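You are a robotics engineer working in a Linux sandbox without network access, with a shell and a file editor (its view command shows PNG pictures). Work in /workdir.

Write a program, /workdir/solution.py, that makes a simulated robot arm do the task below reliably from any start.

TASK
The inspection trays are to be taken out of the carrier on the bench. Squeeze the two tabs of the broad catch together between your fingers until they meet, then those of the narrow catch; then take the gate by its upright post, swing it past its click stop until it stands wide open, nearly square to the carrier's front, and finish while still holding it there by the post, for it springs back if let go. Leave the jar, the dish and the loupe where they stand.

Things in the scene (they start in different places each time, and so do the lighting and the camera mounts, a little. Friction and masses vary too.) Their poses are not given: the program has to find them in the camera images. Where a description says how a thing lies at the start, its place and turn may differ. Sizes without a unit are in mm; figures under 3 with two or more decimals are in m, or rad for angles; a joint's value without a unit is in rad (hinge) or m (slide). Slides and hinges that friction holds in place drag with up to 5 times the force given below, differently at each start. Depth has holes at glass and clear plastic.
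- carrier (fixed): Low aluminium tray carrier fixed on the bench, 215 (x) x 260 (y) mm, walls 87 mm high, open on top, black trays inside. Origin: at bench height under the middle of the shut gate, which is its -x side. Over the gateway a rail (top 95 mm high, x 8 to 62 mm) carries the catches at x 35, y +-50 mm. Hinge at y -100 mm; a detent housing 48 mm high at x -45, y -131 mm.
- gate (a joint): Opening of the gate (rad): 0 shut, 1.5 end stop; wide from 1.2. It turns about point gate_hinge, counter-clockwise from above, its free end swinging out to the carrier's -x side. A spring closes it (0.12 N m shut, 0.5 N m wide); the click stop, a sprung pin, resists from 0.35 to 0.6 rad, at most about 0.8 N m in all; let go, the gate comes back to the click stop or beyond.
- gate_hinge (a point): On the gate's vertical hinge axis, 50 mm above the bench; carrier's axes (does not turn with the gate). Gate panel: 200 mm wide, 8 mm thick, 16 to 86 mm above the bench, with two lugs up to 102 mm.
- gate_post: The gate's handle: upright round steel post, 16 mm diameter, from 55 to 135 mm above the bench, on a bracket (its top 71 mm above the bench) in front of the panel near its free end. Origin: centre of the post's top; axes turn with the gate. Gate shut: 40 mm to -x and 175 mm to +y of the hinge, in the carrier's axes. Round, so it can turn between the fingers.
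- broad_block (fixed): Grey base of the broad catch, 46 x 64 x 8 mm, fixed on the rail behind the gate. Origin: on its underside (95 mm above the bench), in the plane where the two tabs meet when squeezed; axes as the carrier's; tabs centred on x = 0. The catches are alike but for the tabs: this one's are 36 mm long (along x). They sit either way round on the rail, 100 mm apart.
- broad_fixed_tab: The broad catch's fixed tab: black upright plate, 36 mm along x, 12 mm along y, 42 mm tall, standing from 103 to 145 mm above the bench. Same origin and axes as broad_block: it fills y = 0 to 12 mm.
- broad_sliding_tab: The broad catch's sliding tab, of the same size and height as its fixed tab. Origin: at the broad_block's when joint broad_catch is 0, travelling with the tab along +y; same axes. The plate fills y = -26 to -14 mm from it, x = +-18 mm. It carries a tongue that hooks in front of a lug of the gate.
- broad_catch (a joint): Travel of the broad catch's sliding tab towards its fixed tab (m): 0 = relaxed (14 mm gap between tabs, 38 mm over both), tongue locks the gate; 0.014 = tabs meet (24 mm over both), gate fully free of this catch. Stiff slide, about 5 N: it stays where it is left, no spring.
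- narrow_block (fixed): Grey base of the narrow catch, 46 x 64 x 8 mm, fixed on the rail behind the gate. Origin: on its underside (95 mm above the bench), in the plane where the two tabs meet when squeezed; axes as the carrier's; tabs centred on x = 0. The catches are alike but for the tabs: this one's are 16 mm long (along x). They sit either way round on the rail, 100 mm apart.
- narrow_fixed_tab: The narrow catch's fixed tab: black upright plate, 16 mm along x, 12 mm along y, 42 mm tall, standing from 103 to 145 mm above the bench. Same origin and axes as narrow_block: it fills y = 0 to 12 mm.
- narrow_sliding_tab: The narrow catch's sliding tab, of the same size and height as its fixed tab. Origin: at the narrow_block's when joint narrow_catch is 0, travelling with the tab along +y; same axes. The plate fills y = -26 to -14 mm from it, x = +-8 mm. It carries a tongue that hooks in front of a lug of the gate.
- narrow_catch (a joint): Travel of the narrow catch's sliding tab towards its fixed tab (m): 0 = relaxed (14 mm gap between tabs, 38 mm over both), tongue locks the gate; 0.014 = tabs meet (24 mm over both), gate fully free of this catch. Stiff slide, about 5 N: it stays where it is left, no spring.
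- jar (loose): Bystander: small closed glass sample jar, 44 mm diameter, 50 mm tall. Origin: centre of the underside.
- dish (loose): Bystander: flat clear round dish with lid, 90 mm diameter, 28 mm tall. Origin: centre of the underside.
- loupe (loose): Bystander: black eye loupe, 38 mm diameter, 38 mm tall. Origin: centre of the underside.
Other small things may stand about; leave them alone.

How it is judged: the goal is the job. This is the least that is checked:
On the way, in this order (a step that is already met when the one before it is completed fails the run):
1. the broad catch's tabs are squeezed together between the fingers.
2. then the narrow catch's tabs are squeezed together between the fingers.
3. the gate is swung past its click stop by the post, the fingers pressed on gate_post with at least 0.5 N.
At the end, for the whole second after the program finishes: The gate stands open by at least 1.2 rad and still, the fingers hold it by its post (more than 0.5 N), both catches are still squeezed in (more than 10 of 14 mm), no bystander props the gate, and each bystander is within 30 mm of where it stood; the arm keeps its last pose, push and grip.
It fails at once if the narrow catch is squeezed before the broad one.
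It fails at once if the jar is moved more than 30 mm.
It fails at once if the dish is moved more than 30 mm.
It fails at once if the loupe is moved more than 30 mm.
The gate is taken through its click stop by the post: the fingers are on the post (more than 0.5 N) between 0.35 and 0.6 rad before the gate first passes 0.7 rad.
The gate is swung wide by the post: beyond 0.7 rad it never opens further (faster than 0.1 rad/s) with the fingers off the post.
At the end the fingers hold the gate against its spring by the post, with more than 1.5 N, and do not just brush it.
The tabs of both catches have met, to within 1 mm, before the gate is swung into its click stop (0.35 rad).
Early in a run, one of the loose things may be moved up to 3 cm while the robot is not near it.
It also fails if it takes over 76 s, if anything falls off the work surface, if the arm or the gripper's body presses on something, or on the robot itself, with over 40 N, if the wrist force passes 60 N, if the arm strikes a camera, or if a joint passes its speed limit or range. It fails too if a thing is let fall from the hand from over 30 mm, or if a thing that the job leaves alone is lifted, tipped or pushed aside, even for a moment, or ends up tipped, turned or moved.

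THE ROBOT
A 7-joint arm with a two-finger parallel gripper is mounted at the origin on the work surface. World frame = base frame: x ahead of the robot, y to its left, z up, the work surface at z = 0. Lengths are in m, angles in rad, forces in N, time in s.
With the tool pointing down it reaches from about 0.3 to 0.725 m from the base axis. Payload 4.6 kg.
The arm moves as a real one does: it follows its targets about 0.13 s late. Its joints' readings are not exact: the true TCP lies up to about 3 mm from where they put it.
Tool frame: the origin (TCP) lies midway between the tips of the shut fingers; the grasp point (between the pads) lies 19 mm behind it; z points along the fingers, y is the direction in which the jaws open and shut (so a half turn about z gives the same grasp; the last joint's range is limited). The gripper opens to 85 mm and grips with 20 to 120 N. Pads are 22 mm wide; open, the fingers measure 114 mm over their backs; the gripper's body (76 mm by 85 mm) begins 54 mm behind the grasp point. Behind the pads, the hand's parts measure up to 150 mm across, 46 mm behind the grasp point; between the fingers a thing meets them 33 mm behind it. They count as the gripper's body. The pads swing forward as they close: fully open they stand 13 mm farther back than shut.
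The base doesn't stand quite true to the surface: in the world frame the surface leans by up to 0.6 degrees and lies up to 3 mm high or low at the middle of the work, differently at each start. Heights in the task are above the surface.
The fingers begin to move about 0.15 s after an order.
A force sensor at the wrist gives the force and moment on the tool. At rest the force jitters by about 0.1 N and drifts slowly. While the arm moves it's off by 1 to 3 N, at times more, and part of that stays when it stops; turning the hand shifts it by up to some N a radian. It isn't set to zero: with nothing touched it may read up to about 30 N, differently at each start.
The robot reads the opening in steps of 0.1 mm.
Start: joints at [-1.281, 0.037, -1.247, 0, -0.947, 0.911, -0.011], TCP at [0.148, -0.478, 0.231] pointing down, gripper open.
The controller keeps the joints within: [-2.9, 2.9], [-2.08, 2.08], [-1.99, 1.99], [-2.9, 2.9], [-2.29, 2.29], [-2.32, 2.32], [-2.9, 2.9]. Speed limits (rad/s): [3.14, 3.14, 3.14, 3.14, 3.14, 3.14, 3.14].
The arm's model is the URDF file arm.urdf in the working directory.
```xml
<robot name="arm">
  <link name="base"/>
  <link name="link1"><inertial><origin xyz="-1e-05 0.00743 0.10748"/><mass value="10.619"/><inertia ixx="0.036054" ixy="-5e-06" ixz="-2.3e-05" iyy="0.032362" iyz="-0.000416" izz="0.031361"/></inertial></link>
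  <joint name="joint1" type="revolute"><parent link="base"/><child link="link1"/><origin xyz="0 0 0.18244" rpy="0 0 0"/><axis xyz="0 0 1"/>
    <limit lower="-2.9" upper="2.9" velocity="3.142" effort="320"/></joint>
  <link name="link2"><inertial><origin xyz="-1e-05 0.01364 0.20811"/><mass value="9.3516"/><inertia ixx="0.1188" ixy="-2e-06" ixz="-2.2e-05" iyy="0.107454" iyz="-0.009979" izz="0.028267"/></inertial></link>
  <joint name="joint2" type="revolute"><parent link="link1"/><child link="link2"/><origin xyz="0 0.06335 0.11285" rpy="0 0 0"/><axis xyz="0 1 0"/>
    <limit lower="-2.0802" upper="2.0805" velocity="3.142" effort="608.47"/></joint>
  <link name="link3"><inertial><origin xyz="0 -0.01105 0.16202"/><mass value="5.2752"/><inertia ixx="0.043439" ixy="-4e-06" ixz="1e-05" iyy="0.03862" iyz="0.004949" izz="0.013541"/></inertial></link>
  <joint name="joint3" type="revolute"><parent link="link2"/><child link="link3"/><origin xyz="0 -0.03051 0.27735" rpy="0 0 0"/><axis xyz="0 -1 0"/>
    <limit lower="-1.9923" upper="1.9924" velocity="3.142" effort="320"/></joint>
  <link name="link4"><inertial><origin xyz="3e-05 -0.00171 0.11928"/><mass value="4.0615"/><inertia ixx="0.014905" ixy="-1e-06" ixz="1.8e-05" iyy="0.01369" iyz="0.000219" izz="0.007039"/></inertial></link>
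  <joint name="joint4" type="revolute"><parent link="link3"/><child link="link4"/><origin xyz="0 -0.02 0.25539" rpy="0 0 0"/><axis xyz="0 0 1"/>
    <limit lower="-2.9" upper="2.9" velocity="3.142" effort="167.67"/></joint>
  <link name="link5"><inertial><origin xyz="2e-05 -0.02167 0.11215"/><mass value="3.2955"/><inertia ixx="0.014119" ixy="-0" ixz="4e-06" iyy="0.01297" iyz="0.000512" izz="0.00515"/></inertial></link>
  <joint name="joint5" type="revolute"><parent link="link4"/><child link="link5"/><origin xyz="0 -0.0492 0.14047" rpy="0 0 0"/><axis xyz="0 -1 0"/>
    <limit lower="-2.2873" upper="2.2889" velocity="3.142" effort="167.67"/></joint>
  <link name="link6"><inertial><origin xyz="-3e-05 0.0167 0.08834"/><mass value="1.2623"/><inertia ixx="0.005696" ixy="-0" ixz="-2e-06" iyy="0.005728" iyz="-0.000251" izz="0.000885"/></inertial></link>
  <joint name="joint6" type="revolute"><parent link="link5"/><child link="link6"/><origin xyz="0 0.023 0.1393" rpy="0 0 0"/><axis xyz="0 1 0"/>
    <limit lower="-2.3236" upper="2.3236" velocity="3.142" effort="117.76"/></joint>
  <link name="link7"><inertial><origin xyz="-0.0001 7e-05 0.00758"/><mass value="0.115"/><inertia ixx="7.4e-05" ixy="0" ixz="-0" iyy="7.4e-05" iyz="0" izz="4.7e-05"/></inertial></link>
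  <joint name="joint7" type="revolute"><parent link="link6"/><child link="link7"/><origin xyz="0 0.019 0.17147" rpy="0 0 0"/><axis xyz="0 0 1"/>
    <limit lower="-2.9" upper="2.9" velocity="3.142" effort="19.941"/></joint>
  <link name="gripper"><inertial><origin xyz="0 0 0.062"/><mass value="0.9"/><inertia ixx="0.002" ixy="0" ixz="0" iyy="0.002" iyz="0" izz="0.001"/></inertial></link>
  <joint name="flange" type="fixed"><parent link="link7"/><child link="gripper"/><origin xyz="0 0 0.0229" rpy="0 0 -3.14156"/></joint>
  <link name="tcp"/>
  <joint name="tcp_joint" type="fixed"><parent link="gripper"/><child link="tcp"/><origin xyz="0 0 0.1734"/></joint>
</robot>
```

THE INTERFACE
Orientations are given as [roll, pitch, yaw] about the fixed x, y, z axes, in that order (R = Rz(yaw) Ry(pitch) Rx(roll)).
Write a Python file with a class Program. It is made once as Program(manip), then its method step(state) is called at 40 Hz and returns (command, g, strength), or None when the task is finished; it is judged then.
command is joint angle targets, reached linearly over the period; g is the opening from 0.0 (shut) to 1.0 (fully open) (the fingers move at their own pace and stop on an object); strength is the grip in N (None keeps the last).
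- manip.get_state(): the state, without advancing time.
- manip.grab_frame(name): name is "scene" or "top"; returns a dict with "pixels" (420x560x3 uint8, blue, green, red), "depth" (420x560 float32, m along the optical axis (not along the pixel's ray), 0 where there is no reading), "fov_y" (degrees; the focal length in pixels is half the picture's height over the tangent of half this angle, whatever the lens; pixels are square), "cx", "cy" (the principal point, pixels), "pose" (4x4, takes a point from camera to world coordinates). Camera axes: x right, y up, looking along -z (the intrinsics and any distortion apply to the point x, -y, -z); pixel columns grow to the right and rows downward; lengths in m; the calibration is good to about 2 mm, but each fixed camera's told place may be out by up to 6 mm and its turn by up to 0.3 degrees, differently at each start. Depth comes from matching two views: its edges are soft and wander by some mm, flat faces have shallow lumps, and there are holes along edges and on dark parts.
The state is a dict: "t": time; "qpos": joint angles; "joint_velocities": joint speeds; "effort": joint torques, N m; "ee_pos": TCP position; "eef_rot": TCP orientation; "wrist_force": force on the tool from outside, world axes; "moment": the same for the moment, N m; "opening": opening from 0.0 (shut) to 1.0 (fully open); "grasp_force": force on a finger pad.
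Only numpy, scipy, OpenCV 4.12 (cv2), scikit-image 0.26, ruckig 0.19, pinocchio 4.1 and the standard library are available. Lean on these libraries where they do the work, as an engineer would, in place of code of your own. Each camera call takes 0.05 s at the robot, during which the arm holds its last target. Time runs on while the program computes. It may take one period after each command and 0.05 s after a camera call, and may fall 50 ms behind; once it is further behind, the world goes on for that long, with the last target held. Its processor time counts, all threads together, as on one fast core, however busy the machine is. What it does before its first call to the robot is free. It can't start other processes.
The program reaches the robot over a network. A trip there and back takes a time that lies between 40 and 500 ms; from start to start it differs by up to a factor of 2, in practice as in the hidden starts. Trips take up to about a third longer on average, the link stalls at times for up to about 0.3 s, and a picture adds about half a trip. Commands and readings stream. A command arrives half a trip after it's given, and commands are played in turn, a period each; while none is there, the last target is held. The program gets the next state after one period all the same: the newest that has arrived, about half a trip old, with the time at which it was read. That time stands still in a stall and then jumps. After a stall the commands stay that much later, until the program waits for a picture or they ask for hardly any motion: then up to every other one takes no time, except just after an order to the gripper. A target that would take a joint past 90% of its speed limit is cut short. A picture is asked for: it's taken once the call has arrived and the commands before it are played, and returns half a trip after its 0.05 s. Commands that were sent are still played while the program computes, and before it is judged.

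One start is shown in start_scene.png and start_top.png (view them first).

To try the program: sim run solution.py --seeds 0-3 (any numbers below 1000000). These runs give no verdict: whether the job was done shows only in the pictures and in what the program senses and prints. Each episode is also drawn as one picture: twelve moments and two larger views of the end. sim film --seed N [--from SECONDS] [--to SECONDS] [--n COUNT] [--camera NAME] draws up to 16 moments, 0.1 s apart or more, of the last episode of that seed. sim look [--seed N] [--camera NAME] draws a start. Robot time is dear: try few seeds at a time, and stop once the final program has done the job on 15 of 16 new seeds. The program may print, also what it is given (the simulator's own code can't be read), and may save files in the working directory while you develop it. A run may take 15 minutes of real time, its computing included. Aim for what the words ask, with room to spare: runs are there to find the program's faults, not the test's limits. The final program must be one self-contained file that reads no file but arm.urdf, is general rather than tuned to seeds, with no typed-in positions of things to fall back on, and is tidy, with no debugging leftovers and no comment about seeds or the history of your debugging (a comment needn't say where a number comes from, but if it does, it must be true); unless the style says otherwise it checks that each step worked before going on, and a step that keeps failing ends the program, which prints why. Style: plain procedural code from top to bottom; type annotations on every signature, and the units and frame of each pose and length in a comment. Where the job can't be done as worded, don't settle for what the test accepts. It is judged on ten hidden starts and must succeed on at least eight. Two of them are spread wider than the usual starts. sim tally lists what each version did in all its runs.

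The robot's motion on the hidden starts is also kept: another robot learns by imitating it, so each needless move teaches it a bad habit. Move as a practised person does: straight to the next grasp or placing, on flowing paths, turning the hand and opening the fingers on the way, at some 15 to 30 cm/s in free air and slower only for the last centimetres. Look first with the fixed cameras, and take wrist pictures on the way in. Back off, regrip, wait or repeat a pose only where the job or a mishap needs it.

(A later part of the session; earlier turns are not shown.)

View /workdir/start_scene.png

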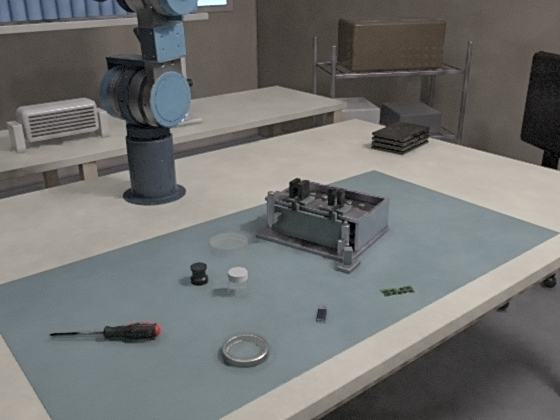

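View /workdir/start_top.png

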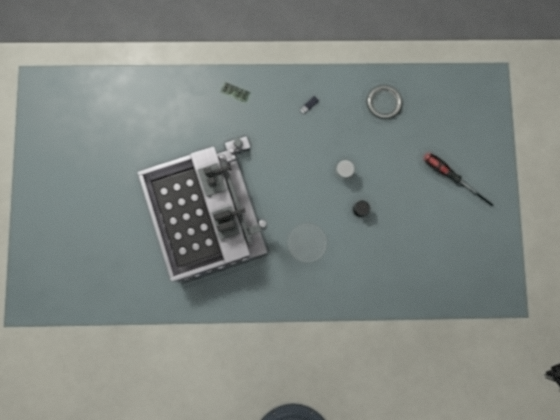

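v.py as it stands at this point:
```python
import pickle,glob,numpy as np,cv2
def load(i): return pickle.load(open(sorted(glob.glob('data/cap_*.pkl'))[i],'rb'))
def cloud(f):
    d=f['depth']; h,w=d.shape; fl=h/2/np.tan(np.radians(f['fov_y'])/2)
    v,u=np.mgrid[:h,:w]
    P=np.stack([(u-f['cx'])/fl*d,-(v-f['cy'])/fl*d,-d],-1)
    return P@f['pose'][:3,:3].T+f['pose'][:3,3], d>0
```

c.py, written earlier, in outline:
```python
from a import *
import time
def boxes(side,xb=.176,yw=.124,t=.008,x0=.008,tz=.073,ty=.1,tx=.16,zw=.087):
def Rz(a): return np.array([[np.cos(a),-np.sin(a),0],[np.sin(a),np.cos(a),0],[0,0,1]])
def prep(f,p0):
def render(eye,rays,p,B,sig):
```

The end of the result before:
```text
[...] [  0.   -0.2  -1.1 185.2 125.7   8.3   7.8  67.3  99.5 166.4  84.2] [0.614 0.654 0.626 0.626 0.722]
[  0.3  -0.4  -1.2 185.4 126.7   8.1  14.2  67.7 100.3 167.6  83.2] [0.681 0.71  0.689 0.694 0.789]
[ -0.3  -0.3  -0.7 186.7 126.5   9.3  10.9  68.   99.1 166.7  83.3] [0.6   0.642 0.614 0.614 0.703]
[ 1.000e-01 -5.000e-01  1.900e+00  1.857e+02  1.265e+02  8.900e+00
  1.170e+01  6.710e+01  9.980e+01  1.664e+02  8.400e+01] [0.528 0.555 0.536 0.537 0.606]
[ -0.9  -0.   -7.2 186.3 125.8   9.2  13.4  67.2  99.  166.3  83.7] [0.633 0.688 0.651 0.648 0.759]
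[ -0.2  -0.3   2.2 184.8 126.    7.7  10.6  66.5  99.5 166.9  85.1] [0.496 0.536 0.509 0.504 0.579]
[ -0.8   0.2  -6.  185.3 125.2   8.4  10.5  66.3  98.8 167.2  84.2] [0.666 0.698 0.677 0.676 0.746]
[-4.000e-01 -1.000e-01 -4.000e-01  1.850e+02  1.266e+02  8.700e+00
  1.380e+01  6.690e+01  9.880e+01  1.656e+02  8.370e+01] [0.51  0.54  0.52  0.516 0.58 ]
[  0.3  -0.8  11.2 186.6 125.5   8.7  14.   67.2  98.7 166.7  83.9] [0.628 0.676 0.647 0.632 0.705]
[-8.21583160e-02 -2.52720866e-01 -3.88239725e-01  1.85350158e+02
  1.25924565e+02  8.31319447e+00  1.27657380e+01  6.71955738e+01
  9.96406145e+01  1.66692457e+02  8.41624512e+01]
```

```bash
cd /workdir; cat > solution.py <<'E'
"""Squeeze the carrier's two catches, then swing its gate wide open by the post and hold it.

Units are m, rad, N and s throughout. Frames:
  world    the robot's base frame.
  carrier  origin on the bench under the middle of the shut gate; x into the carrier, z up.
A "place" is the carrier's [x, y, z, yaw] in the world frame.
A "hand" is [x, y, z, yaw, gap] in the carrier frame: the TCP with the tool pointing down,
the turn of the tool (at 0 the jaws open along y) and the gap between the pads.
"""
from collections.abc import Generator
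from dataclasses import dataclass
from typing import Any

import cv2
import numpy as np
import pinocchio as pin
from scipy import ndimage

Command = tuple[np.ndarray, float, float]  # joint targets (rad), opening (0 to 1), grip (N)
Motion = Generator[Command, None, Any]

PERIOD = 0.025  # s
FULL_GAP = 0.085  # m between the pads when fully open

# The carrier (m, carrier frame).
CATCH_X = 0.035
CATCH_Y = 0.050  # the tabs meet at plus and minus this y
TAB = 0.012  # thickness of a tab
TRAVEL = 0.014  # of a sliding tab, along +y
HINGE = np.array([0.0, -0.100])
POST_ARM = np.array([-0.040, 0.175])  # from the hinge to the post, gate shut
POST_WIDTH = 0.016
# Its parts as boxes: x from, x to, y from, y to, z from, z to.
BODY_BOXES = [
    (-0.030, 0.185, -0.130, 0.130, 0.000, 0.008),  # base plate
    (0.012, 0.185, 0.118, 0.126, 0.000, 0.087),  # side walls
    (0.012, 0.185, -0.126, -0.118, 0.000, 0.087),
    (0.177, 0.185, -0.126, 0.126, 0.000, 0.087),  # back wall
    (0.012, 0.167, -0.100, 0.100, 0.000, 0.067),  # trays
    (0.008, 0.062, -0.126, 0.126, 0.087, 0.095),  # rail
    (-0.004, 0.004, -0.100, 0.100, 0.016, 0.086),  # gate panel
    (-0.040, 0.000, 0.068, 0.082, 0.059, 0.071),  # bracket
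    (-0.047, -0.033, 0.068, 0.082, 0.055, 0.135),  # post
    (-0.055, -0.035, -0.141, -0.121, 0.000, 0.048),  # detent housing
]

# TCP heights (m above the bench).
CLEAR_Z = 0.172
TAB_Z = 0.121
POST_Z = 0.108


class Failed(Exception):
    """A step of the job did not work."""


def turn_z(angle: float) -> np.ndarray:
    """Rotation matrix about z."""
    return pin.rpy.rpyToMatrix(0.0, 0.0, float(angle))


# ---------------------------------------------------------------- finding the carrier

@dataclass
class View:
    """A depth picture in its levelled frame: the world's x and y, with z above the bench."""
    eye: np.ndarray  # camera position (m)
    rays: np.ndarray  # per pixel, the step along its ray for 1 m of depth
    depth: np.ndarray  # m, 0 where there is no reading
    bench: np.ndarray  # world z of the bench (m) = bench @ [x, y, 1]


def take_view(manip: Any, camera: str) -> View:
    """Take a picture and level it on the bench plane that it shows."""
    frame = manip.grab_frame(camera)
    depth = frame["depth"]
    focal = depth.shape[0] / 2 / np.tan(np.radians(frame["fov_y"]) / 2)
    row, col = np.indices(depth.shape)
    rays = np.dstack([(col - frame["cx"]) / focal, (frame["cy"] - row) / focal,
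                      -np.ones(depth.shape)]) @ frame["pose"][:3, :3].T
    eye = frame["pose"][:3, 3].copy()

    points = (eye + rays * depth[..., None])[depth > 0][::7]  # m, world
    points = points[(np.abs(points[:, 2]) < 0.03) & (np.hypot(*points[:, :2].T) < 0.9)]
    if len(points) < 500:
        raise Failed(f"the {camera} camera does not show the bench")
    plan = np.c_[points[:, :2], np.ones(len(points))]
    on_bench = np.ones(len(points), bool)
    for band in (0.008, 0.004, 0.003, 0.003):  # m
        bench = np.linalg.lstsq(plan[on_bench], points[on_bench, 2], rcond=None)[0]
        on_bench = np.abs(plan @ bench - points[:, 2]) < band

    rays[..., 2] -= rays[..., :2] @ bench[:2]
    eye[2] -= bench @ [eye[0], eye[1], 1.0]
    return View(eye, rays, depth, bench)


def rough_pose(view: View) -> np.ndarray:
    """The carrier's [x, y, yaw] (m, rad, world) from its outline as seen from above."""
    points = view.eye + view.rays * view.depth[..., None]  # m, levelled frame
    height = np.where(view.depth > 0, points[..., 2], 0.0)
    raised = (height > 0.06) & (height < 0.16) & (np.hypot(points[..., 0], points[..., 1]) > 0.2)
    labels, _ = ndimage.label(ndimage.binary_closing(raised, iterations=2))
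    raised &= labels == np.argmax(np.bincount(labels[labels > 0], minlength=1))
    rim = points[raised & (height > 0.078) & (height < 0.1), :2]
    tabs = points[raised & (height > 0.125), :2]
    if len(rim) < 300 or len(tabs) < 20:
        raise Failed("the carrier is not in sight")

    # The post sticks out of the outline, so only the rim's convex hull edges give the turn.
    centre, _, degrees = cv2.minAreaRect(rim.astype(np.float32))
    inward = centre - tabs.mean(axis=0)
    yaws = np.radians(degrees) + np.arange(4) * np.pi / 2
    yaw = yaws[np.argmax(np.cos(yaws) * inward[0] + np.sin(yaws) * inward[1])]
    centre_x = 0.069  # m, carrier frame: middle of the outline from the post to the back wall
    return np.r_[centre - centre_x * turn_z(yaw)[:2, 0], yaw]


def carrier_boxes(broad_y: float) -> np.ndarray:
    """All parts as [box, axis, from/to] (m, carrier frame), with the broad catch at broad_y."""
    boxes = list(BODY_BOXES)
    for y, half in ((broad_y, 0.018), (-broad_y, 0.008)):
        boxes += [
            (0.012, 0.058, y - 0.032, y + 0.032, 0.095, 0.103),  # block
            (CATCH_X - half, CATCH_X + half, y, y + TAB, 0.103, 0.145),  # fixed tab
            (CATCH_X - half, CATCH_X + half, y - TRAVEL - TAB, y - TRAVEL, 0.103, 0.145),
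            (-0.012, 0.030, y - 0.024, y - 0.014, 0.103, 0.111),  # tongue
        ]
    return np.reshape(boxes, (-1, 3, 2))


def crop_to_carrier(view: View, pose: np.ndarray) -> View:
    """The part of a view around the carrier at pose [x, y, yaw] (m, rad, world)."""
    to_middle = np.r_[pose[:2], 0.06] + 0.07 * turn_z(pose[2])[:, 0] - view.eye  # m
    miss = np.linalg.norm(np.cross(view.rays, to_middle), axis=2) / np.linalg.norm(view.rays, axis=2)
    rows, cols = np.nonzero(miss < 0.19)
    if len(rows) == 0:
        raise Failed("the carrier is outside a camera's view")
    window = np.s_[rows.min():rows.max(), cols.min():cols.max()]
    return View(view.eye, view.rays[window], view.depth[window], view.bench)


def expected_depth(view: View, pose: np.ndarray, boxes: np.ndarray) -> np.ndarray:
    """The depth picture (m) of the boxes on the bench at pose [x, y, yaw] (m, rad, world)."""
    axes = turn_z(pose[2])
    eye = (view.eye - np.r_[pose[:2], 0.0]) @ axes  # m, carrier frame
    per_metre = np.ascontiguousarray(1 / np.moveaxis(view.rays @ axes, 2, 0), np.float32)
    depth = np.float32(-eye[2]) * per_metre[2]
    for box in (boxes - eye[:, None]).astype(np.float32):
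        low, high = box[:, 0, None, None] * per_metre, box[:, 1, None, None] * per_metre
        enter, leave = np.minimum(low, high).max(axis=0), np.maximum(low, high).min(axis=0)
        depth = np.where((enter < leave) & (enter < depth), enter, depth)
    return cv2.GaussianBlur(depth, (0, 0), 1.2)


def fit_pose(view: View, pose: np.ndarray, boxes: np.ndarray) -> np.ndarray:
    """Refine pose [x, y, yaw] (m, rad, world) until the expected depth matches the view's."""
    seen = view.depth > 0
    nudge = np.array([0.002, 0.002, 0.015])
    for _ in range(12):
        error = (view.depth - expected_depth(view, pose, boxes))[seen]
        slope = np.array([(expected_depth(view, pose + step, boxes)
                           - expected_depth(view, pose - step, boxes))[seen] / 2
                          for step in np.diag(nudge)]).T
        # Outliers and the steep edges, which wander, count for less.
        weight = 1 / (1 + (error / 0.008) ** 2) / (1 + (slope[:, :2] ** 2).sum(axis=1) / 0.004 ** 2)
        change = np.linalg.lstsq(slope.T @ (slope * weight[:, None]), slope.T @ (weight * error),
                                 rcond=None)[0]
        pose = pose + change * nudge
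        if np.abs(change).max() < 0.06:
            break
    return pose


def match(view: View, pose: np.ndarray, boxes: np.ndarray, above: float) -> float:
    """Share of the boxes' pixels over a height (m above the bench) whose depth is as expected."""
    expected = expected_depth(view, pose, boxes)
    chosen = (view.depth > 0) & (view.eye[2] + view.rays[..., 2] * expected > above)
    return float((np.abs(view.depth - expected)[chosen] < 0.012).sum() / max(chosen.sum(), 1))


def find_carrier(manip: Any) -> tuple[np.ndarray, float]:
    """The carrier's place (m, rad, world) and the broad catch's y (m, carrier frame)."""
    top, scene = take_view(manip, "top"), take_view(manip, "scene")
    pose = rough_pose(top)
    top, scene = crop_to_carrier(top, pose), crop_to_carrier(scene, pose)
    pose = fit_pose(top, pose, carrier_boxes(CATCH_Y))

    scores = {y: match(top, pose, carrier_boxes(y), 0.13) for y in (CATCH_Y, -CATCH_Y)}
    broad_y = max(scores, key=scores.get)
    boxes = carrier_boxes(broad_y)
    top_pose = fit_pose(top, pose, boxes)
    scene_pose = fit_pose(scene, top_pose, boxes)
    print(scores, match(top, top_pose, boxes, 0.03), match(scene, scene_pose, boxes, 0.03), (scene_pose-top_pose)@turn_z(pose[2]))

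    # Each camera's mount has its own error, so the mean of the two is better than either.
    x, y, yaw = (top_pose + scene_pose) / 2
    z = (top.bench + scene.bench) @ [x, y, 1.0] / 2
    return np.array([x, y, z, yaw]), broad_y


# ---------------------------------------------------------------- moving the arm

@dataclass
class Robot:
    """The arm's model, its newest readings and its last orders."""
    model: pin.Model
    data: pin.Data
    state: dict[str, Any]
    joints: np.ndarray  # rad
    place: np.ndarray  # of the carrier (m, rad, world)
    hand: np.ndarray  # m, rad, carrier frame
    grip: float  # N


def sensed_position(robot: Robot) -> np.ndarray:
    """The TCP's position as read (m, carrier frame)."""
    return (robot.state["ee_pos"] - robot.place[:3]) @ turn_z(robot.place[3])


def sensed_gap(robot: Robot) -> float:
    """The gap between the pads as read (m)."""
    return robot.state["opening"] * FULL_GAP


def sensed_force(robot: Robot) -> np.ndarray:
    """The wrist force as read, offset included (N, carrier axes)."""
    return robot.state["wrist_force"] @ turn_z(robot.place[3])


def order(robot: Robot, hand: np.ndarray) -> Command:
    """The command that puts the hand (m, rad, carrier frame) there, from the last joint targets."""
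    position = robot.place[:3] + turn_z(robot.place[3]) @ hand[:3]  # m, world
    rotation = pin.rpy.rpyToMatrix(np.pi, 0.0, float(robot.place[3] + hand[3]))
    tcp = robot.model.getFrameId("tcp")
    # The forearm's roll stays as it is, so the arm keeps to one vertical plane.
    free = [0, 1, 2, 4, 5, 6]
    joints = robot.joints.copy()
    for _ in range(10):
        jacobian = pin.computeFrameJacobian(robot.model, robot.data, joints, tcp,
                                            pin.LOCAL_WORLD_ALIGNED)[:, free]
        now = pin.updateFramePlacement(robot.model, robot.data, tcp)
        error = np.r_[position - now.translation, pin.log3(rotation @ now.rotation.T)]
        error = error[[0, 1, 2, 3, 4, 5]]
        if np.abs(error).max() < 1e-5:
            break
        joints[free] += jacobian.T @ np.linalg.solve(jacobian @ jacobian.T + 1e-5 * np.eye(6), error)
    robot.joints, robot.hand = joints, hand.copy()
    return joints, float(np.clip(hand[4] / FULL_GAP, 0.0, 1.0)), robot.grip


def flowing(start: np.ndarray, legs: list[tuple[np.ndarray, float]], blend: float) -> np.ndarray:
    """One sample a period along straight legs (end, seconds), corners rounded over blend seconds."""
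    corners = np.array([start] + [end for end, _ in legs])
    times = np.cumsum([0.0] + [seconds for _, seconds in legs])
    clock = np.arange(-blend / 2, times[-1] + blend / 2 + PERIOD, PERIOD)
    samples = np.column_stack([np.interp(clock, times, column) for column in corners.T])
    window = np.hanning(2 * round(blend / PERIOD / 2) + 1)
    return ndimage.convolve1d(samples, window / window.sum(), axis=0, mode="nearest")
E
cat > exp.txt <<'E'

def run(robot, legs, blend=.45):
    for h in flowing(robot.hand, legs, blend): yield order(robot,h)
def hold(robot,T):
    for _ in range(int(T/PERIOD)): yield order(robot,robot.hand)
def job(manip, robot):
    robot.place, by = find_carrier(manip)
    print(robot.place,by)
    s=robot.state
    yaw=(s['eef_rot'][2]-robot.place[3]+np.pi)%(2*np.pi)-np.pi
    robot.hand=np.r_[sensed_position(robot),yaw,FULL_GAP]
    a=np.array([CATCH_X,by,CLEAR_Z,0,.076]); b=a.copy(); b[2]=TAB_Z
    yield from run(robot,[(a,np.linalg.norm((a-robot.hand)[:3])/.26),(b,.6)])
    yield from hold(robot,.6)
    f0=sensed_force(robot)
    while abs((sensed_force(robot)-f0)[1])<2.5 and robot.hand[4]>.02:
        yield order(robot,robot.hand-[0,0,0,0,.024*PERIOD])
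    y=sensed_position(robot)[1]-sensed_gap(robot)/2+.026
    print('touch',robot.state['t'],y-by,sensed_force(robot)-f0)
    yield from hold(robot,.6)
    robot.grip=40.
    yield from run(robot,[(np.array([CATCH_X,y,TAB_Z,0,.024]),1.5)],.2)
    yield from hold(robot,.6)
    yield from run(robot,[(np.array([CATCH_X,y,TAB_Z,0,.018]),.5)],.2)
    yield from hold(robot,.6)
    for d in (.001,-.001,0):
        yield from run(robot,[(np.array([CATCH_X,y+d,TAB_Z,0,.018]),.1)],.1)
        yield from hold(robot,.6)
    yield from run(robot,[(np.array([CATCH_X,y,TAB_Z,0,.05]),.1)],.1)
    yield from hold(robot,.8)
class Program:
    def __init__(self, manip):
        model=pin.buildModelFromUrdf('arm.urdf'); s=manip.get_state()
        self.robot=Robot(model,model.createData(),s,np.array(s['qpos']),np.zeros(4),np.zeros(5),20.)
        self.job=job(manip,self.robot)
    def step(self,state):
        self.robot.state=state
        return next(self.job,None)
E
cat > log.txt <<'E'

import pickle, time
_P=Program
class Program(_P):
    def step(self,state):
        if not hasattr(self,'log'): self.log=[]
        c=_P.step(self,state); r=self.robot
        self.log.append(dict(state,hand=r.hand.copy(),place=r.place.copy(),q=r.joints.copy(),grip=r.grip))
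        if c is None:
            n=f'/workdir/logs/{time.time():.3f}.pkl'; pickle.dump(self.log,open(n,'wb')); print(n)
        return c
E
cat > off.py <<'E'
import solution as S, time, numpy as np
from v import load
class M:
    def __init__(s,D): s.f=list(D['frames'])
    def grab_frame(s,n):
        for i,(k,f) in enumerate(s.f):
            if k==n: s.f.append(s.f.pop(i)); return f
np.set_printoptions(precision=4,suppress=True)
for i in range(14):
    t=time.process_time(); r=S.find_carrier(M(load(i))); print('  ',i,r,round(time.process_time()-t,2))
E
mkdir -p logs; OMP_NUM_THREADS=1 OPENBLAS_NUM_THREADS=1 python off.py; python -c "import matplotlib; print('mpl')"
```

```text
{0.05: 0.9409722222222222, -0.05: 0.6279863481228669} 0.9330072309655466 0.8161055909832419 [-0.0031  0.0015  0.0079]
   0 (array([0.5958, 0.1279, 0.0111, 1.2386]), 0.05) 0.23
{0.05: 0.8905109489051095, -0.05: 0.5977859778597786} 0.9306866254474455 0.8330363506771205 [-0.0111 -0.0058  0.0047]
   1 (array([ 0.5442,  0.1461, -0.0016,  1.6609]), 0.05) 0.19
{0.05: 0.9584905660377359, -0.05: 0.5818181818181818} 0.9382349708759204 0.8335339638865005 [0.0022 0.002  0.01  ]
   2 (array([0.5348, 0.1495, 0.0038, 1.6567]), 0.05) 0.17
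{0.05: 0.8718861209964412, -0.05: 0.5212765957446809} 0.922193735369524 0.8750900446621525 [0.0039 0.0047 0.0014]
   3 (array([ 0.5994,  0.0324, -0.0028,  1.1527]), 0.05) 0.28
{0.05: 0.9448275862068966, -0.05: 0.5986842105263158} 0.9392148585901224 0.8273819597224573 [ 0.0019  0.0047 -0.0043]
   4 (array([0.5765, 0.1807, 0.0052, 1.5505]), 0.05) 0.2
{0.05: 0.5735294117647058, -0.05: 0.8865979381443299} 0.9245524296675192 0.8410438908659549 [-0.0009  0.0006  0.0098]
   5 (array([ 0.5716,  0.1517, -0.0001,  1.4724]), -0.05) 0.17
{0.05: 0.9276315789473685, -0.05: 0.5682539682539682} 0.9230135009790786 0.7934370257966616 [ 0.0016 -0.0051  0.0049]
   6 (array([0.5501, 0.2417, 0.0067, 1.6568]), 0.05) 0.23
{0.05: 0.6356877323420075, -0.05: 0.9357142857142857} 0.9257879045996593 0.8306394940267041 [-0.0001 -0.0025 -0.007 ]
   7 (array([0.5597, 0.214 , 0.0018, 1.4672]), -0.05) 0.2
{0.05: 0.6452599388379205, -0.05: 0.9670658682634731} 0.9294434297798712 0.8553946053946054 [ 0.0022 -0.005  -0.0013]
   8 (array([ 0.4781,  0.3528, -0.0032,  1.9211]), -0.05) 0.2
{0.05: 0.5927272727272728, -0.05: 0.8982456140350877} 0.9345374931581828 0.8253511592486038 [-0.      0.0096  0.015 ]
   9 (array([ 0.5682,  0.1592, -0.0001,  1.5279]), -0.05) 0.29
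{0.05: 0.9740740740740741, -0.05: 0.5890909090909091} 0.9517444494789307 0.8764073694984647 [0.0079 0.0014 0.0134]
   10 (array([ 0.6238, -0.0221,  0.0015,  0.9819]), 0.05) 0.31
{0.05: 0.6496062992125984, -0.05: 0.9885496183206107} 0.9224157689663076 0.8894009216589862 [-0.0005 -0.0027  0.0081]
   11 (array([ 0.6442,  0.049 , -0.0015,  0.7516]), -0.05) 0.22
{0.05: 0.9494163424124513, -0.05: 0.6557971014492754} 0.9290905086985246 0.8522933011466506 [ 0.0008 -0.0025  0.004 ]
   12 (array([ 0.6265,  0.1606, -0.0028,  0.8905]), 0.05) 0.2
{0.05: 0.911660777385159, -0.05: 0.5862068965517241} 0.9142765753278601 0.8085473361441166 [-0.0018  0.0049 -0.0114]
   13 (array([0.5526, 0.2838, 0.0031, 1.4589]), 0.05) 0.22
Traceback (most recent call last):
  File "<string>", line 1, in <module>
    import matplotlib; print('mpl')
    ^^^^^^^^^^^^^^^^^
ModuleNotFoundError: No module named 'matplotlib'
```

```bash
cd /workdir; cat solution.py exp.txt log.txt > dev.py; sim run dev.py --seeds 0; cat > show.py <<'E'
import pickle,glob,sys,numpy as np
from c import Rz
L=pickle.load(open(sorted(glob.glob('logs/*.pkl'))[int(sys.argv[1])],'rb'))
t0,t1,st=float(sys.argv[2]),float(sys.argv[3]),int(sys.argv[4])
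f0=None
for l in L[::st]:
    if t0<=l['t']<=t1:
        R=Rz(l['place'][3]);p=(l['ee_pos']-l['place'][:3])@R*1e3;f=l['wrist_force']@R
        if f0 is None:f0=f
        h=l['hand']*1e3;f=f-f0
        print(f"{l['t']:6.2f} cmd {h[0]:7.1f}{h[1]:7.1f}{h[2]:6.1f}{h[3]/1e3:6.2f}{h[4]:6.1f} | {p[0]:7.1f}{p[1]:7.1f}{p[2]:6.1f} gap{l['opening']*85:5.1f} | F{f[0]:6.1f}{f[1]:6.1f}{f[2]:6.1f} g{l['grasp_force']:5.1f}")
E
python show.py -1 4 20 3
```

```text
seed 0: ran (15.93 s, 0.17 s of it while the program computed)
  peaks (forces smoothed over 0.04 s; joint_speed as a share of its limit): {'wrist_N': 27.81, 'joint_speed': 0.22}
  printed:
    {0.05: 0.9409722222222222, -0.05: 0.6279863481228669} 0.9330072309655466 0.8161055909832419 [-0.00314346  0.00146324  0.00794761]
    [0.59575454 0.12787465 0.01114189 1.23864418] 0.05
    touch 6.95 0.006948674304117185 [-0.77247125 -4.74679217  3.96551977]
    /workdir/logs/1799221628.234.pkl
seed 0 drawn, picture: /workdir/pics/film_15_0.png
1 run
  4.00 cmd    35.0   50.0 144.8  0.00  76.0 |    30.1   51.8 165.1 gap 76.1 | F   0.0   0.0   0.0 g  0.0
  4.08 cmd    35.0   50.0 138.4  0.00  76.0 |    33.1   51.2 160.1 gap 76.1 | F  -1.1  -1.0   0.7 g  0.0
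  4.14 cmd    35.0   50.0 132.2  0.00  76.0 |    34.3   50.4 155.1 gap 76.1 | F  -2.0  -1.0  -0.3 g  0.0
  4.22 cmd    35.0   50.0 126.8  0.00  76.0 |    34.6   50.2 148.8 gap 76.1 | F  -1.7  -1.1   0.5 g  0.0
  4.30 cmd    35.0   50.0 123.1  0.00  76.0 |    34.7   50.1 141.6 gap 76.1 | F  -1.4  -0.9   0.2 g  0.0
  4.37 cmd    35.0   50.0 121.4  0.00  76.0 |    34.7   50.0 135.9 gap 76.1 | F  -1.3   0.1  -0.6 g  0.0
  4.45 cmd    35.0   50.0 121.0  0.00  76.0 |    34.7   50.0 129.4 gap 76.1 | F  -0.8  -0.8  -0.8 g  0.0
  4.53 cmd    35.0   50.0 121.0  0.00  76.0 |    34.8   50.1 125.0 gap 76.1 | F  -0.7  -0.6  -0.5 g  0.0
  4.59 cmd    35.0   50.0 121.0  0.00  76.0 |    34.8   50.1 122.7 gap 76.1 | F  -1.2  -0.8  -0.6 g  0.0
  4.67 cmd    35.0   50.0 121.0  0.00  76.0 |    34.9   50.1 121.5 gap 76.1 | F  -1.4  -0.4  -0.3 g  0.0
  4.75 cmd    35.0   50.0 121.0  0.00  76.0 |    35.0   50.0 121.3 gap 76.1 | F  -1.4  -0.5   0.1 g  0.0
  4.83 cmd    35.0   50.0 121.0  0.00  76.0 |    35.0   49.9 121.2 gap 76.1 | F  -1.2  -0.4  -0.2 g  0.0
  4.90 cmd    35.0   50.0 121.0  0.00  76.0 |    35.1   49.9 121.2 gap 76.1 | F  -1.2  -0.5  -0.1 g  0.0
  4.97 cmd    35.0   50.0 121.0  0.00  76.0 |    35.1   49.9 121.1 gap 76.1 | F  -1.2  -0.5  -0.0 g  0.0
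  5.05 cmd    35.0   50.0 121.0  0.00  76.0 |    35.1   49.8 121.1 gap 76.1 | F  -1.3  -0.4  -0.1 g  0.0
  5.12 cmd    35.0   50.0 121.0  0.00  75.4 |    35.1   49.8 121.1 gap 76.1 | F  -1.4  -0.2  -0.2 g  0.0
  5.19 cmd    35.0   50.0 121.0  0.00  73.6 |    35.1   49.8 121.0 gap 76.1 | F  -1.4  -0.5  -0.1 g  0.0
  5.28 cmd    35.0   50.0 121.0  0.00  71.8 |    35.2   49.8 121.0 gap 76.1 | F  -1.4  -0.4  -0.1 g  0.0
  5.33 cmd    35.0   50.0 121.0  0.00  70.0 |    35.2   49.8 121.0 gap 76.1 | F  -1.3  -0.5  -0.0 g  0.0
  5.42 cmd    35.0   50.0 121.0  0.00  68.2 |    35.1   49.9 120.9 gap 74.4 | F  -1.3  -0.4  -0.1 g  0.0
  5.50 cmd    35.0   50.0 121.0  0.00  66.4 |    35.0   50.0 120.9 gap 72.7 | F  -1.4  -0.4  -0.2 g  0.0
  5.58 cmd    35.0   50.0 121.0  0.00  64.6 |    35.0   50.0 120.8 gap 70.9 | F  -1.3  -0.5  -0.2 g  0.0
  5.65 cmd    35.0   50.0 121.0  0.00  62.8 |    34.9   50.1 120.8 gap 69.0 | F  -1.3  -0.4   0.0 g  0.0
  5.72 cmd    35.0   50.0 121.0  0.00  61.0 |    34.9   50.1 120.7 gap 67.2 | F  -1.4  -0.6   0.0 g  0.0
  5.79 cmd    35.0   50.0 121.0  0.00  59.2 |    34.9   50.2 120.7 gap 65.7 | F  -1.4  -0.7   0.0 g  0.0
  5.88 cmd    35.0   50.0 121.0  0.00  57.4 |    34.8   50.2 120.7 gap 63.6 | F  -1.4  -0.6  -0.0 g  0.0
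  5.94 cmd    35.0   50.0 121.0  0.00  55.6 |    34.8   50.2 120.7 gap 62.0 | F  -1.3  -0.6  -0.2 g  0.0
  6.03 cmd    35.0   50.0 121.0  0.00  53.8 |    34.9   50.2 120.7 gap 60.1 | F  -1.2  -0.5   0.0 g  0.0
  6.10 cmd    35.0   50.0 121.0  0.00  52.0 |    34.9   50.1 120.8 gap 58.2 | F  -1.1  -0.5  -0.0 g  0.0
  6.17 cmd    35.0   50.0 121.0  0.00  50.2 |    35.0   50.1 120.9 gap 56.4 | F  -1.2  -0.5  -0.1 g  0.0
  6.25 cmd    35.0   50.0 121.0  0.00  48.4 |    35.0   50.0 120.9 gap 54.6 | F  -1.2  -0.5  -0.1 g  0.0
  6.32 cmd    35.0   50.0 121.0  0.00  46.6 |    35.0   50.0 121.0 gap 53.0 | F  -1.3  -0.6  -0.2 g  0.0
  6.40 cmd    35.0   50.0 121.0  0.00  44.8 |    35.0   50.0 121.0 gap 51.1 | F  -1.3  -0.5  -0.2 g  0.0
  6.47 cmd    35.0   50.0 121.0  0.00  43.0 |    35.0   50.0 121.0 gap 49.3 | F  -1.1  -0.4  -0.1 g  0.0
  6.54 cmd    35.0   50.0 121.0  0.00  41.2 |    35.0   50.0 121.0 gap 47.6 | F  -1.2  -0.5  -0.1 g  0.0
  6.62 cmd    35.0   50.0 121.0  0.00  39.4 |    35.0   50.0 121.0 gap 45.6 | F  -1.2  -0.4  -0.1 g  0.0
  6.70 cmd    35.0   50.0 121.0  0.00  37.6 |    35.0   50.0 121.0 gap 43.8 | F  -1.2  -0.5  -0.2 g  0.0
  6.78 cmd    35.0   50.0 121.0  0.00  35.8 |    35.0   50.0 121.0 gap 42.0 | F  -1.3  -0.6  -0.1 g  0.0
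  6.85 cmd    35.0   50.0 121.0  0.00  34.0 |    35.0   50.0 121.0 gap 40.3 | F  -1.2  -0.6  -0.1 g  0.0
  6.92 cmd    35.0   50.0 121.0  0.00  32.2 |    35.0   50.0 121.0 gap 38.5 | F  -1.1  -0.5  -0.2 g  0.0
  7.00 cmd    35.0   50.0 121.0  0.00  32.2 |    35.2   49.5 121.3 gap 36.8 | F  -5.7  -9.3   3.4 g  4.3
  7.07 cmd    35.0   50.0 121.0  0.00  32.2 |    35.1   49.7 121.4 gap 35.4 | F  -0.6  10.1  18.2 g 15.2
  7.15 cmd    35.0   50.0 121.0  0.00  32.2 |    35.2   50.6 121.6 gap 33.4 | F  -2.8  15.0  24.5 g 17.6
  7.22 cmd    35.0   50.0 121.0  0.00  32.2 |    35.2   51.0 121.6 gap 32.6 | F  -3.9  14.2  23.5 g 17.2
  7.30 cmd    35.0   50.0 121.0  0.00  32.2 |    35.2   51.1 121.6 gap 32.6 | F  -4.0  13.9  22.7 g 17.1
  7.37 cmd    35.0   50.0 121.0  0.00  32.2 |    35.2   51.1 121.7 gap 32.6 | F  -3.4  13.3  21.6 g 16.8
  7.44 cmd    35.0   50.0 121.0  0.00  32.2 |    35.2   51.1 121.7 gap 32.6 | F  -3.1  13.0  20.8 g 16.6
  7.53 cmd    35.0   50.0 121.0  0.00  32.2 |    35.1   51.1 121.7 gap 32.6 | F  -2.5  12.4  19.6 g 16.4
  7.59 cmd    35.0   50.0 121.0  0.00  32.2 |    35.2   51.1 121.7 gap 32.6 | F  -2.1  12.0  18.8 g 16.2
  7.67 cmd    35.0   50.2 121.0  0.00  31.9 |    35.1   51.1 121.7 gap 32.6 | F  -1.5  11.6  17.8 g 16.0
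  7.75 cmd    35.0   50.6 121.0  0.00  31.5 |    35.1   51.1 121.7 gap 32.6 | F  -1.2  11.1  16.8 g 15.7
  7.82 cmd    35.0   50.9 121.0  0.00  31.1 |    35.2   51.1 121.7 gap 32.6 | F  -2.1  10.5  18.0 g 15.4
  7.90 cmd    35.0   51.3 121.0  0.00  30.7 |    35.2   51.2 121.7 gap 32.4 | F  -3.2  10.0  14.9 g 15.2
  7.97 cmd    35.0   51.6 121.0  0.00  30.3 |    35.2   51.4 121.7 gap 32.0 | F  -3.8   9.6  12.7 g 14.9
  8.04 cmd    35.0   52.0 121.0  0.00  29.9 |    35.2   51.6 121.8 gap 31.7 | F  -4.1   9.1  13.0 g 14.7
  8.12 cmd    35.0   52.3 121.0  0.00  29.5 |    35.2   51.8 121.8 gap 31.3 | F  -4.6   8.2  13.1 g 14.3
  8.20 cmd    35.0   52.7 121.0  0.00  29.1 |    35.2   52.0 121.8 gap 30.7 | F  -5.2   6.9  13.0 g 13.6
  8.28 cmd    35.0   53.0 121.0  0.00  28.6 |    35.2   52.2 121.9 gap 30.3 | F  -5.6   5.9  12.9 g 13.2
  8.34 cmd    35.0   53.4 121.0  0.00  28.2 |    35.2   52.4 121.9 gap 30.0 | F  -6.2   5.4  13.5 g 12.9
  8.42 cmd    35.0   53.7 121.0  0.00  27.8 |    35.2   52.7 121.9 gap 29.6 | F  -6.4   4.6  13.2 g 12.5
  8.50 cmd    35.0   54.1 121.0  0.00  27.4 |    35.2   52.9 122.0 gap 29.1 | F  -6.3   3.6  12.8 g 12.0
  8.56 cmd    35.0   54.4 121.0  0.00  27.0 |    35.2   53.1 122.0 gap 28.8 | F  -6.5   2.4  12.0 g 11.4
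  8.64 cmd    35.0   54.7 121.0  0.00  26.6 |    35.2   53.3 122.0 gap 28.3 | F  -6.8   2.5  12.8 g 11.5
  8.72 cmd    35.0   55.1 121.0  0.00  26.2 |    35.2   53.5 122.1 gap 27.8 | F  -6.5   1.4  12.6 g 11.0
  8.80 cmd    35.0   55.4 121.0  0.00  25.8 |    35.2   53.8 122.1 gap 27.4 | F  -6.6   0.8  12.4 g 10.6
  8.87 cmd    35.0   55.8 121.0  0.00  25.4 |    35.2   54.0 122.1 gap 27.1 | F  -6.7   0.5  12.4 g 10.4
  8.94 cmd    35.0   56.1 121.0  0.00  25.0 |    35.2   54.2 122.2 gap 26.7 | F  -6.9  -0.2  12.3 g 10.1
  9.03 cmd    35.0   56.5 121.0  0.00  24.5 |    35.2   54.4 122.2 gap 26.2 | F  -7.0  -1.2  12.1 g  9.6
  9.09 cmd    35.0   56.8 121.0  0.00  24.2 |    35.2   54.6 122.2 gap 25.8 | F  -7.1  -1.5  12.2 g  9.4
  9.18 cmd    35.0   56.9 121.0  0.00  24.0 |    35.2   54.8 122.2 gap 25.4 | F  -7.1  -2.5  11.7 g  8.9
  9.24 cmd    35.0   56.9 121.0  0.00  24.0 |    35.2   55.0 122.3 gap 25.0 | F  -7.0  -3.0  11.7 g  8.7
  9.32 cmd    35.0   56.9 121.0  0.00  24.0 |    35.2   55.3 122.3 gap 24.6 | F  -6.9  -3.4  11.6 g  8.5
  9.40 cmd    35.0   56.9 121.0  0.00  24.0 |    35.2   55.4 122.3 gap 24.3 | F  -7.0  -3.6  11.6 g  8.4
  9.45 cmd    35.0   56.9 121.0  0.00  24.0 |    35.2   55.4 122.3 gap 24.1 | F  -7.1  -3.8  11.4 g  8.3
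  9.53 cmd    35.0   56.9 121.0  0.00  24.0 |    35.2   55.4 122.3 gap 24.1 | F  -7.1  -3.9  11.7 g  8.3
  9.62 cmd    35.0   56.9 121.0  0.00  24.0 |    35.2   55.4 122.3 gap 24.1 | F  -6.9  -3.9  12.3 g  8.3
  9.70 cmd    35.0   56.9 121.0  0.00  24.0 |    35.2   55.4 122.3 gap 24.1 | F  -7.0  -3.8  12.8 g  8.3
  9.77 cmd    35.0   56.9 121.0  0.00  24.0 |    35.2   55.4 122.3 gap 24.1 | F  -7.0  -3.7  13.3 g  8.3
  9.85 cmd    35.0   56.9 121.0  0.00  24.0 |    35.2   55.4 122.3 gap 24.1 | F  -6.9  -4.0  12.9 g  8.2
  9.93 cmd    35.0   56.9 121.0  0.00  23.8 |    35.2   55.5 122.3 gap 24.1 | F  -6.8  -4.1  13.9 g  8.2
  9.99 cmd    35.0   56.9 121.0  0.00  23.1 |    35.2   55.5 122.3 gap 24.1 | F  -6.9  -4.0  13.9 g  8.2
 10.07 cmd    35.0   56.9 121.0  0.00  22.2 |    35.2   55.5 122.3 gap 24.1 | F  -7.0  -4.0  14.1 g  8.1
 10.15 cmd    35.0   56.9 121.0  0.00  21.3 |    35.2   55.5 122.3 gap 24.1 | F  -6.6  -3.5  15.9 g  8.4
 10.22 cmd    35.0   56.9 121.0  0.00  20.4 |    35.2   55.6 122.3 gap 23.7 | F  -6.3   0.7  20.5 g 10.5
 10.30 cmd    35.0   56.9 121.0  0.00  19.5 |    35.2   55.8 122.4 gap 23.0 | F  -7.6   1.5  24.3 g 23.3
 10.38 cmd    35.0   56.9 121.0  0.00  18.6 |    35.2   55.9 122.5 gap 22.5 | F  -7.9   3.3  27.1 g 37.8
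 10.44 cmd    35.0   56.9 121.0  0.00  18.1 |    35.2   55.9 122.5 gap 22.5 | F  -7.2   1.5  24.8 g 38.0
 10.53 cmd    35.0   56.9 121.0  0.00  18.0 |    35.2   55.9 122.5 gap 22.5 | F  -7.4   1.6  23.9 g 38.0
 10.60 cmd    35.0   56.9 121.0  0.00  18.0 |    35.2   55.9 122.5 gap 22.5 | F  -6.5   0.8  22.8 g 38.0
 10.66 cmd    35.0   56.9 121.0  0.00  18.0 |    35.1   55.9 122.5 gap 22.5 | F  -6.4   0.5  22.1 g 38.1
 10.75 cmd    35.0   56.9 121.0  0.00  18.0 |    35.1   55.9 122.5 gap 22.5 | F  -6.3   0.8  21.8 g 38.1
 10.82 cmd    35.0   56.9 121.0  0.00  18.0 |    35.1   55.9 122.5 gap 22.5 | F  -6.3   0.6  21.3 g 38.1
 10.90 cmd    35.0   56.9 121.0  0.00  18.0 |    35.1   55.9 122.5 gap 22.5 | F  -6.1   0.5  21.1 g 38.1
 10.97 cmd    35.0   56.9 121.0  0.00  18.0 |    35.1   55.9 122.5 gap 22.5 | F  -6.2   0.4  20.6 g 38.1
 11.05 cmd    35.0   56.9 121.0  0.00  18.0 |    35.1   55.9 122.5 gap 22.5 | F  -6.0   0.4  20.2 g 38.2
 11.12 cmd    35.0   56.9 121.0  0.00  18.0 |    35.1   55.9 122.5 gap 22.5 | F  -6.0   0.5  19.8 g 38.2
 11.20 cmd    35.0   57.2 121.0  0.00  18.0 |    35.1   55.9 122.5 gap 22.5 | F  -5.8   0.3  19.4 g 38.2
 11.28 cmd    35.0   57.9 121.0  0.00  18.0 |    35.1   55.9 122.5 gap 22.5 | F  -5.8   0.4  18.9 g 38.2
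 11.35 cmd    35.0   57.9 121.0  0.00  18.0 |    35.2   55.9 122.5 gap 22.5 | F  -6.7  -0.3  20.2 g 38.2
 11.43 cmd    35.0   57.9 121.0  0.00  18.0 |    35.2   55.9 122.6 gap 22.3 | F  -8.5  -3.1  13.3 g 38.5
 11.50 cmd    35.0   57.9 121.0  0.00  18.0 |    35.2   56.0 122.6 gap 22.3 | F  -8.0  -4.1  12.8 g 38.5
 11.57 cmd    35.0   57.9 121.0  0.00  18.0 |    35.2   56.0 122.6 gap 22.3 | F  -8.0  -4.6  12.9 g 38.5
 11.65 cmd    35.0   57.9 121.0  0.00  18.0 |    35.2   56.0 122.6 gap 22.3 | F  -7.9  -4.7  12.9 g 38.5
 11.72 cmd    35.0   57.9 121.0  0.00  18.0 |    35.2   56.0 122.6 gap 22.3 | F  -7.9  -4.7  13.4 g 38.6
 11.78 cmd    35.0   57.9 121.0  0.00  18.0 |    35.2   56.0 122.6 gap 22.3 | F  -7.9  -4.9  13.9 g 38.6
 11.88 cmd    35.0   57.9 121.0  0.00  18.0 |    35.2   56.0 122.6 gap 22.3 | F  -7.9  -4.8  14.7 g 38.7
 11.95 cmd    35.0   57.9 121.0  0.00  18.0 |    35.2   56.0 122.6 gap 22.3 | F  -7.8  -4.9  15.2 g 38.8
 12.03 cmd    35.0   56.9 121.0  0.00  18.0 |    35.2   56.0 122.6 gap 22.3 | F  -7.8  -4.8  15.9 g 38.9
 12.10 cmd    35.0   55.9 121.0  0.00  18.0 |    35.2   56.0 122.5 gap 22.3 | F  -7.8  -4.9  16.5 g 39.0
 12.17 cmd    35.0   55.9 121.0  0.00  18.0 |    35.2   56.0 122.6 gap 22.3 | F  -7.9  -4.6  15.4 g 38.9
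 12.25 cmd    35.0   55.9 121.0  0.00  18.0 |    35.2   55.9 122.5 gap 22.3 | F  -9.5   2.8  21.2 g 41.2
 12.32 cmd    35.0   55.9 121.0  0.00  18.0 |    35.2   55.9 122.5 gap 22.3 | F  -9.2   5.4  22.5 g 42.1
 12.40 cmd    35.0   55.9 121.0  0.00  18.0 |    35.2   55.9 122.5 gap 22.3 | F  -9.9   6.2  22.9 g 42.4
 12.47 cmd    35.0   55.9 121.0  0.00  18.0 |    35.2   55.9 122.5 gap 22.3 | F -10.2   6.6  23.1 g 42.5
 12.54 cmd    35.0   55.9 121.0  0.00  18.0 |    35.2   55.9 122.5 gap 22.3 | F -10.6   6.8  23.1 g 42.6
 12.61 cmd    35.0   55.9 121.0  0.00  18.0 |    35.2   55.9 122.5 gap 22.3 | F -10.4   6.6  23.0 g 42.5
 12.70 cmd    35.0   55.9 121.0  0.00  18.0 |    35.2   55.9 122.5 gap 22.3 | F -10.1   6.2  22.5 g 42.4
 12.78 cmd    35.0   56.0 121.0  0.00  18.0 |    35.2   55.9 122.5 gap 22.3 | F  -9.9   6.0  22.2 g 42.3
 12.85 cmd    35.0   56.7 121.0  0.00  18.0 |    35.2   55.9 122.5 gap 22.3 | F  -9.7   5.7  22.0 g 42.3
 12.93 cmd    35.0   56.9 121.0  0.00  18.0 |    35.2   55.9 122.5 gap 22.3 | F  -9.3   5.1  21.6 g 42.1
 12.99 cmd    35.0   56.9 121.0  0.00  18.0 |    35.2   55.9 122.5 gap 22.3 | F  -8.2   3.6  21.9 g 41.9
 13.07 cmd    35.0   56.9 121.0  0.00  18.0 |    35.1   55.9 122.5 gap 22.3 | F  -7.2   2.6  16.7 g 40.8
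 13.15 cmd    35.0   56.9 121.0  0.00  18.0 |    35.1   55.9 122.5 gap 22.3 | F  -6.8   2.1  16.5 g 40.6
 13.22 cmd    35.0   56.9 121.0  0.00  18.0 |    35.2   55.9 122.5 gap 22.3 | F  -6.8   2.2  16.5 g 40.5
 13.29 cmd    35.0   56.9 121.0  0.00  18.0 |    35.1   55.9 122.5 gap 22.3 | F  -6.6   2.2  16.9 g 40.6
 13.38 cmd    35.0   56.9 121.0  0.00  18.0 |    35.2   55.9 122.5 gap 22.3 | F  -6.6   2.0  17.5 g 40.7
 13.45 cmd    35.0   56.9 121.0  0.00  18.0 |    35.1   55.9 122.5 gap 22.3 | F  -6.6   2.2  18.3 g 40.8
 13.53 cmd    35.0   56.9 121.0  0.00  18.0 |    35.1   55.9 122.5 gap 22.3 | F  -6.6   2.0  18.9 g 40.9
 13.60 cmd    35.0   56.9 121.0  0.00  26.0 |    35.1   55.9 122.5 gap 22.3 | F  -6.6   2.1  19.5 g 40.9
 13.67 cmd    35.0   56.9 121.0  0.00  48.0 |    35.1   55.9 122.5 gap 22.3 | F  -6.4   1.9  20.0 g 41.0
 13.75 cmd    35.0   56.9 121.0  0.00  50.0 |    35.1   55.9 122.5 gap 22.3 | F  -6.5   2.1  20.7 g 41.1
 13.82 cmd    35.0   56.9 121.0  0.00  50.0 |    35.1   55.9 122.5 gap 22.3 | F  -6.4   1.9  21.3 g 41.2
 13.90 cmd    35.0   56.9 121.0  0.00  50.0 |    35.3   55.9 122.1 gap 30.6 | F  -1.2  -0.3   0.2 g  0.0
 13.97 cmd    35.0   56.9 121.0  0.00  50.0 |    35.2   56.2 121.8 gap 40.4 | F  -1.3  -0.2   0.5 g  0.0
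 14.05 cmd    35.0   56.9 121.0  0.00  50.0 |    35.1   56.5 121.6 gap 49.8 | F  -1.0  -0.2   0.1 g  0.0
 14.12 cmd    35.0   56.9 121.0  0.00  50.0 |    35.1   56.7 121.4 gap 50.0 | F  -1.0  -0.4   0.1 g  0.0
 14.20 cmd    35.0   56.9 121.0  0.00  50.0 |    35.0   56.7 121.2 gap 50.0 | F  -1.0  -0.5   0.1 g  0.0
 14.28 cmd    35.0   56.9 121.0  0.00  50.0 |    35.0   56.8 121.2 gap 50.0 | F  -1.2  -0.5   0.1 g  0.0
 14.35 cmd    35.0   56.9 121.0  0.00  50.0 |    35.0   56.9 121.1 gap 50.0 | F  -1.2  -0.5   0.1 g  0.0
 14.41 cmd    35.0   56.9 121.0  0.00  50.0 |    35.0   56.9 121.1 gap 50.0 | F  -1.1  -0.4   0.1 g  0.0
 14.49 cmd    35.0   56.9 121.0  0.00  50.0 |    35.0   56.9 121.0 gap 50.0 | F  -1.1  -0.5   0.1 g  0.0
```

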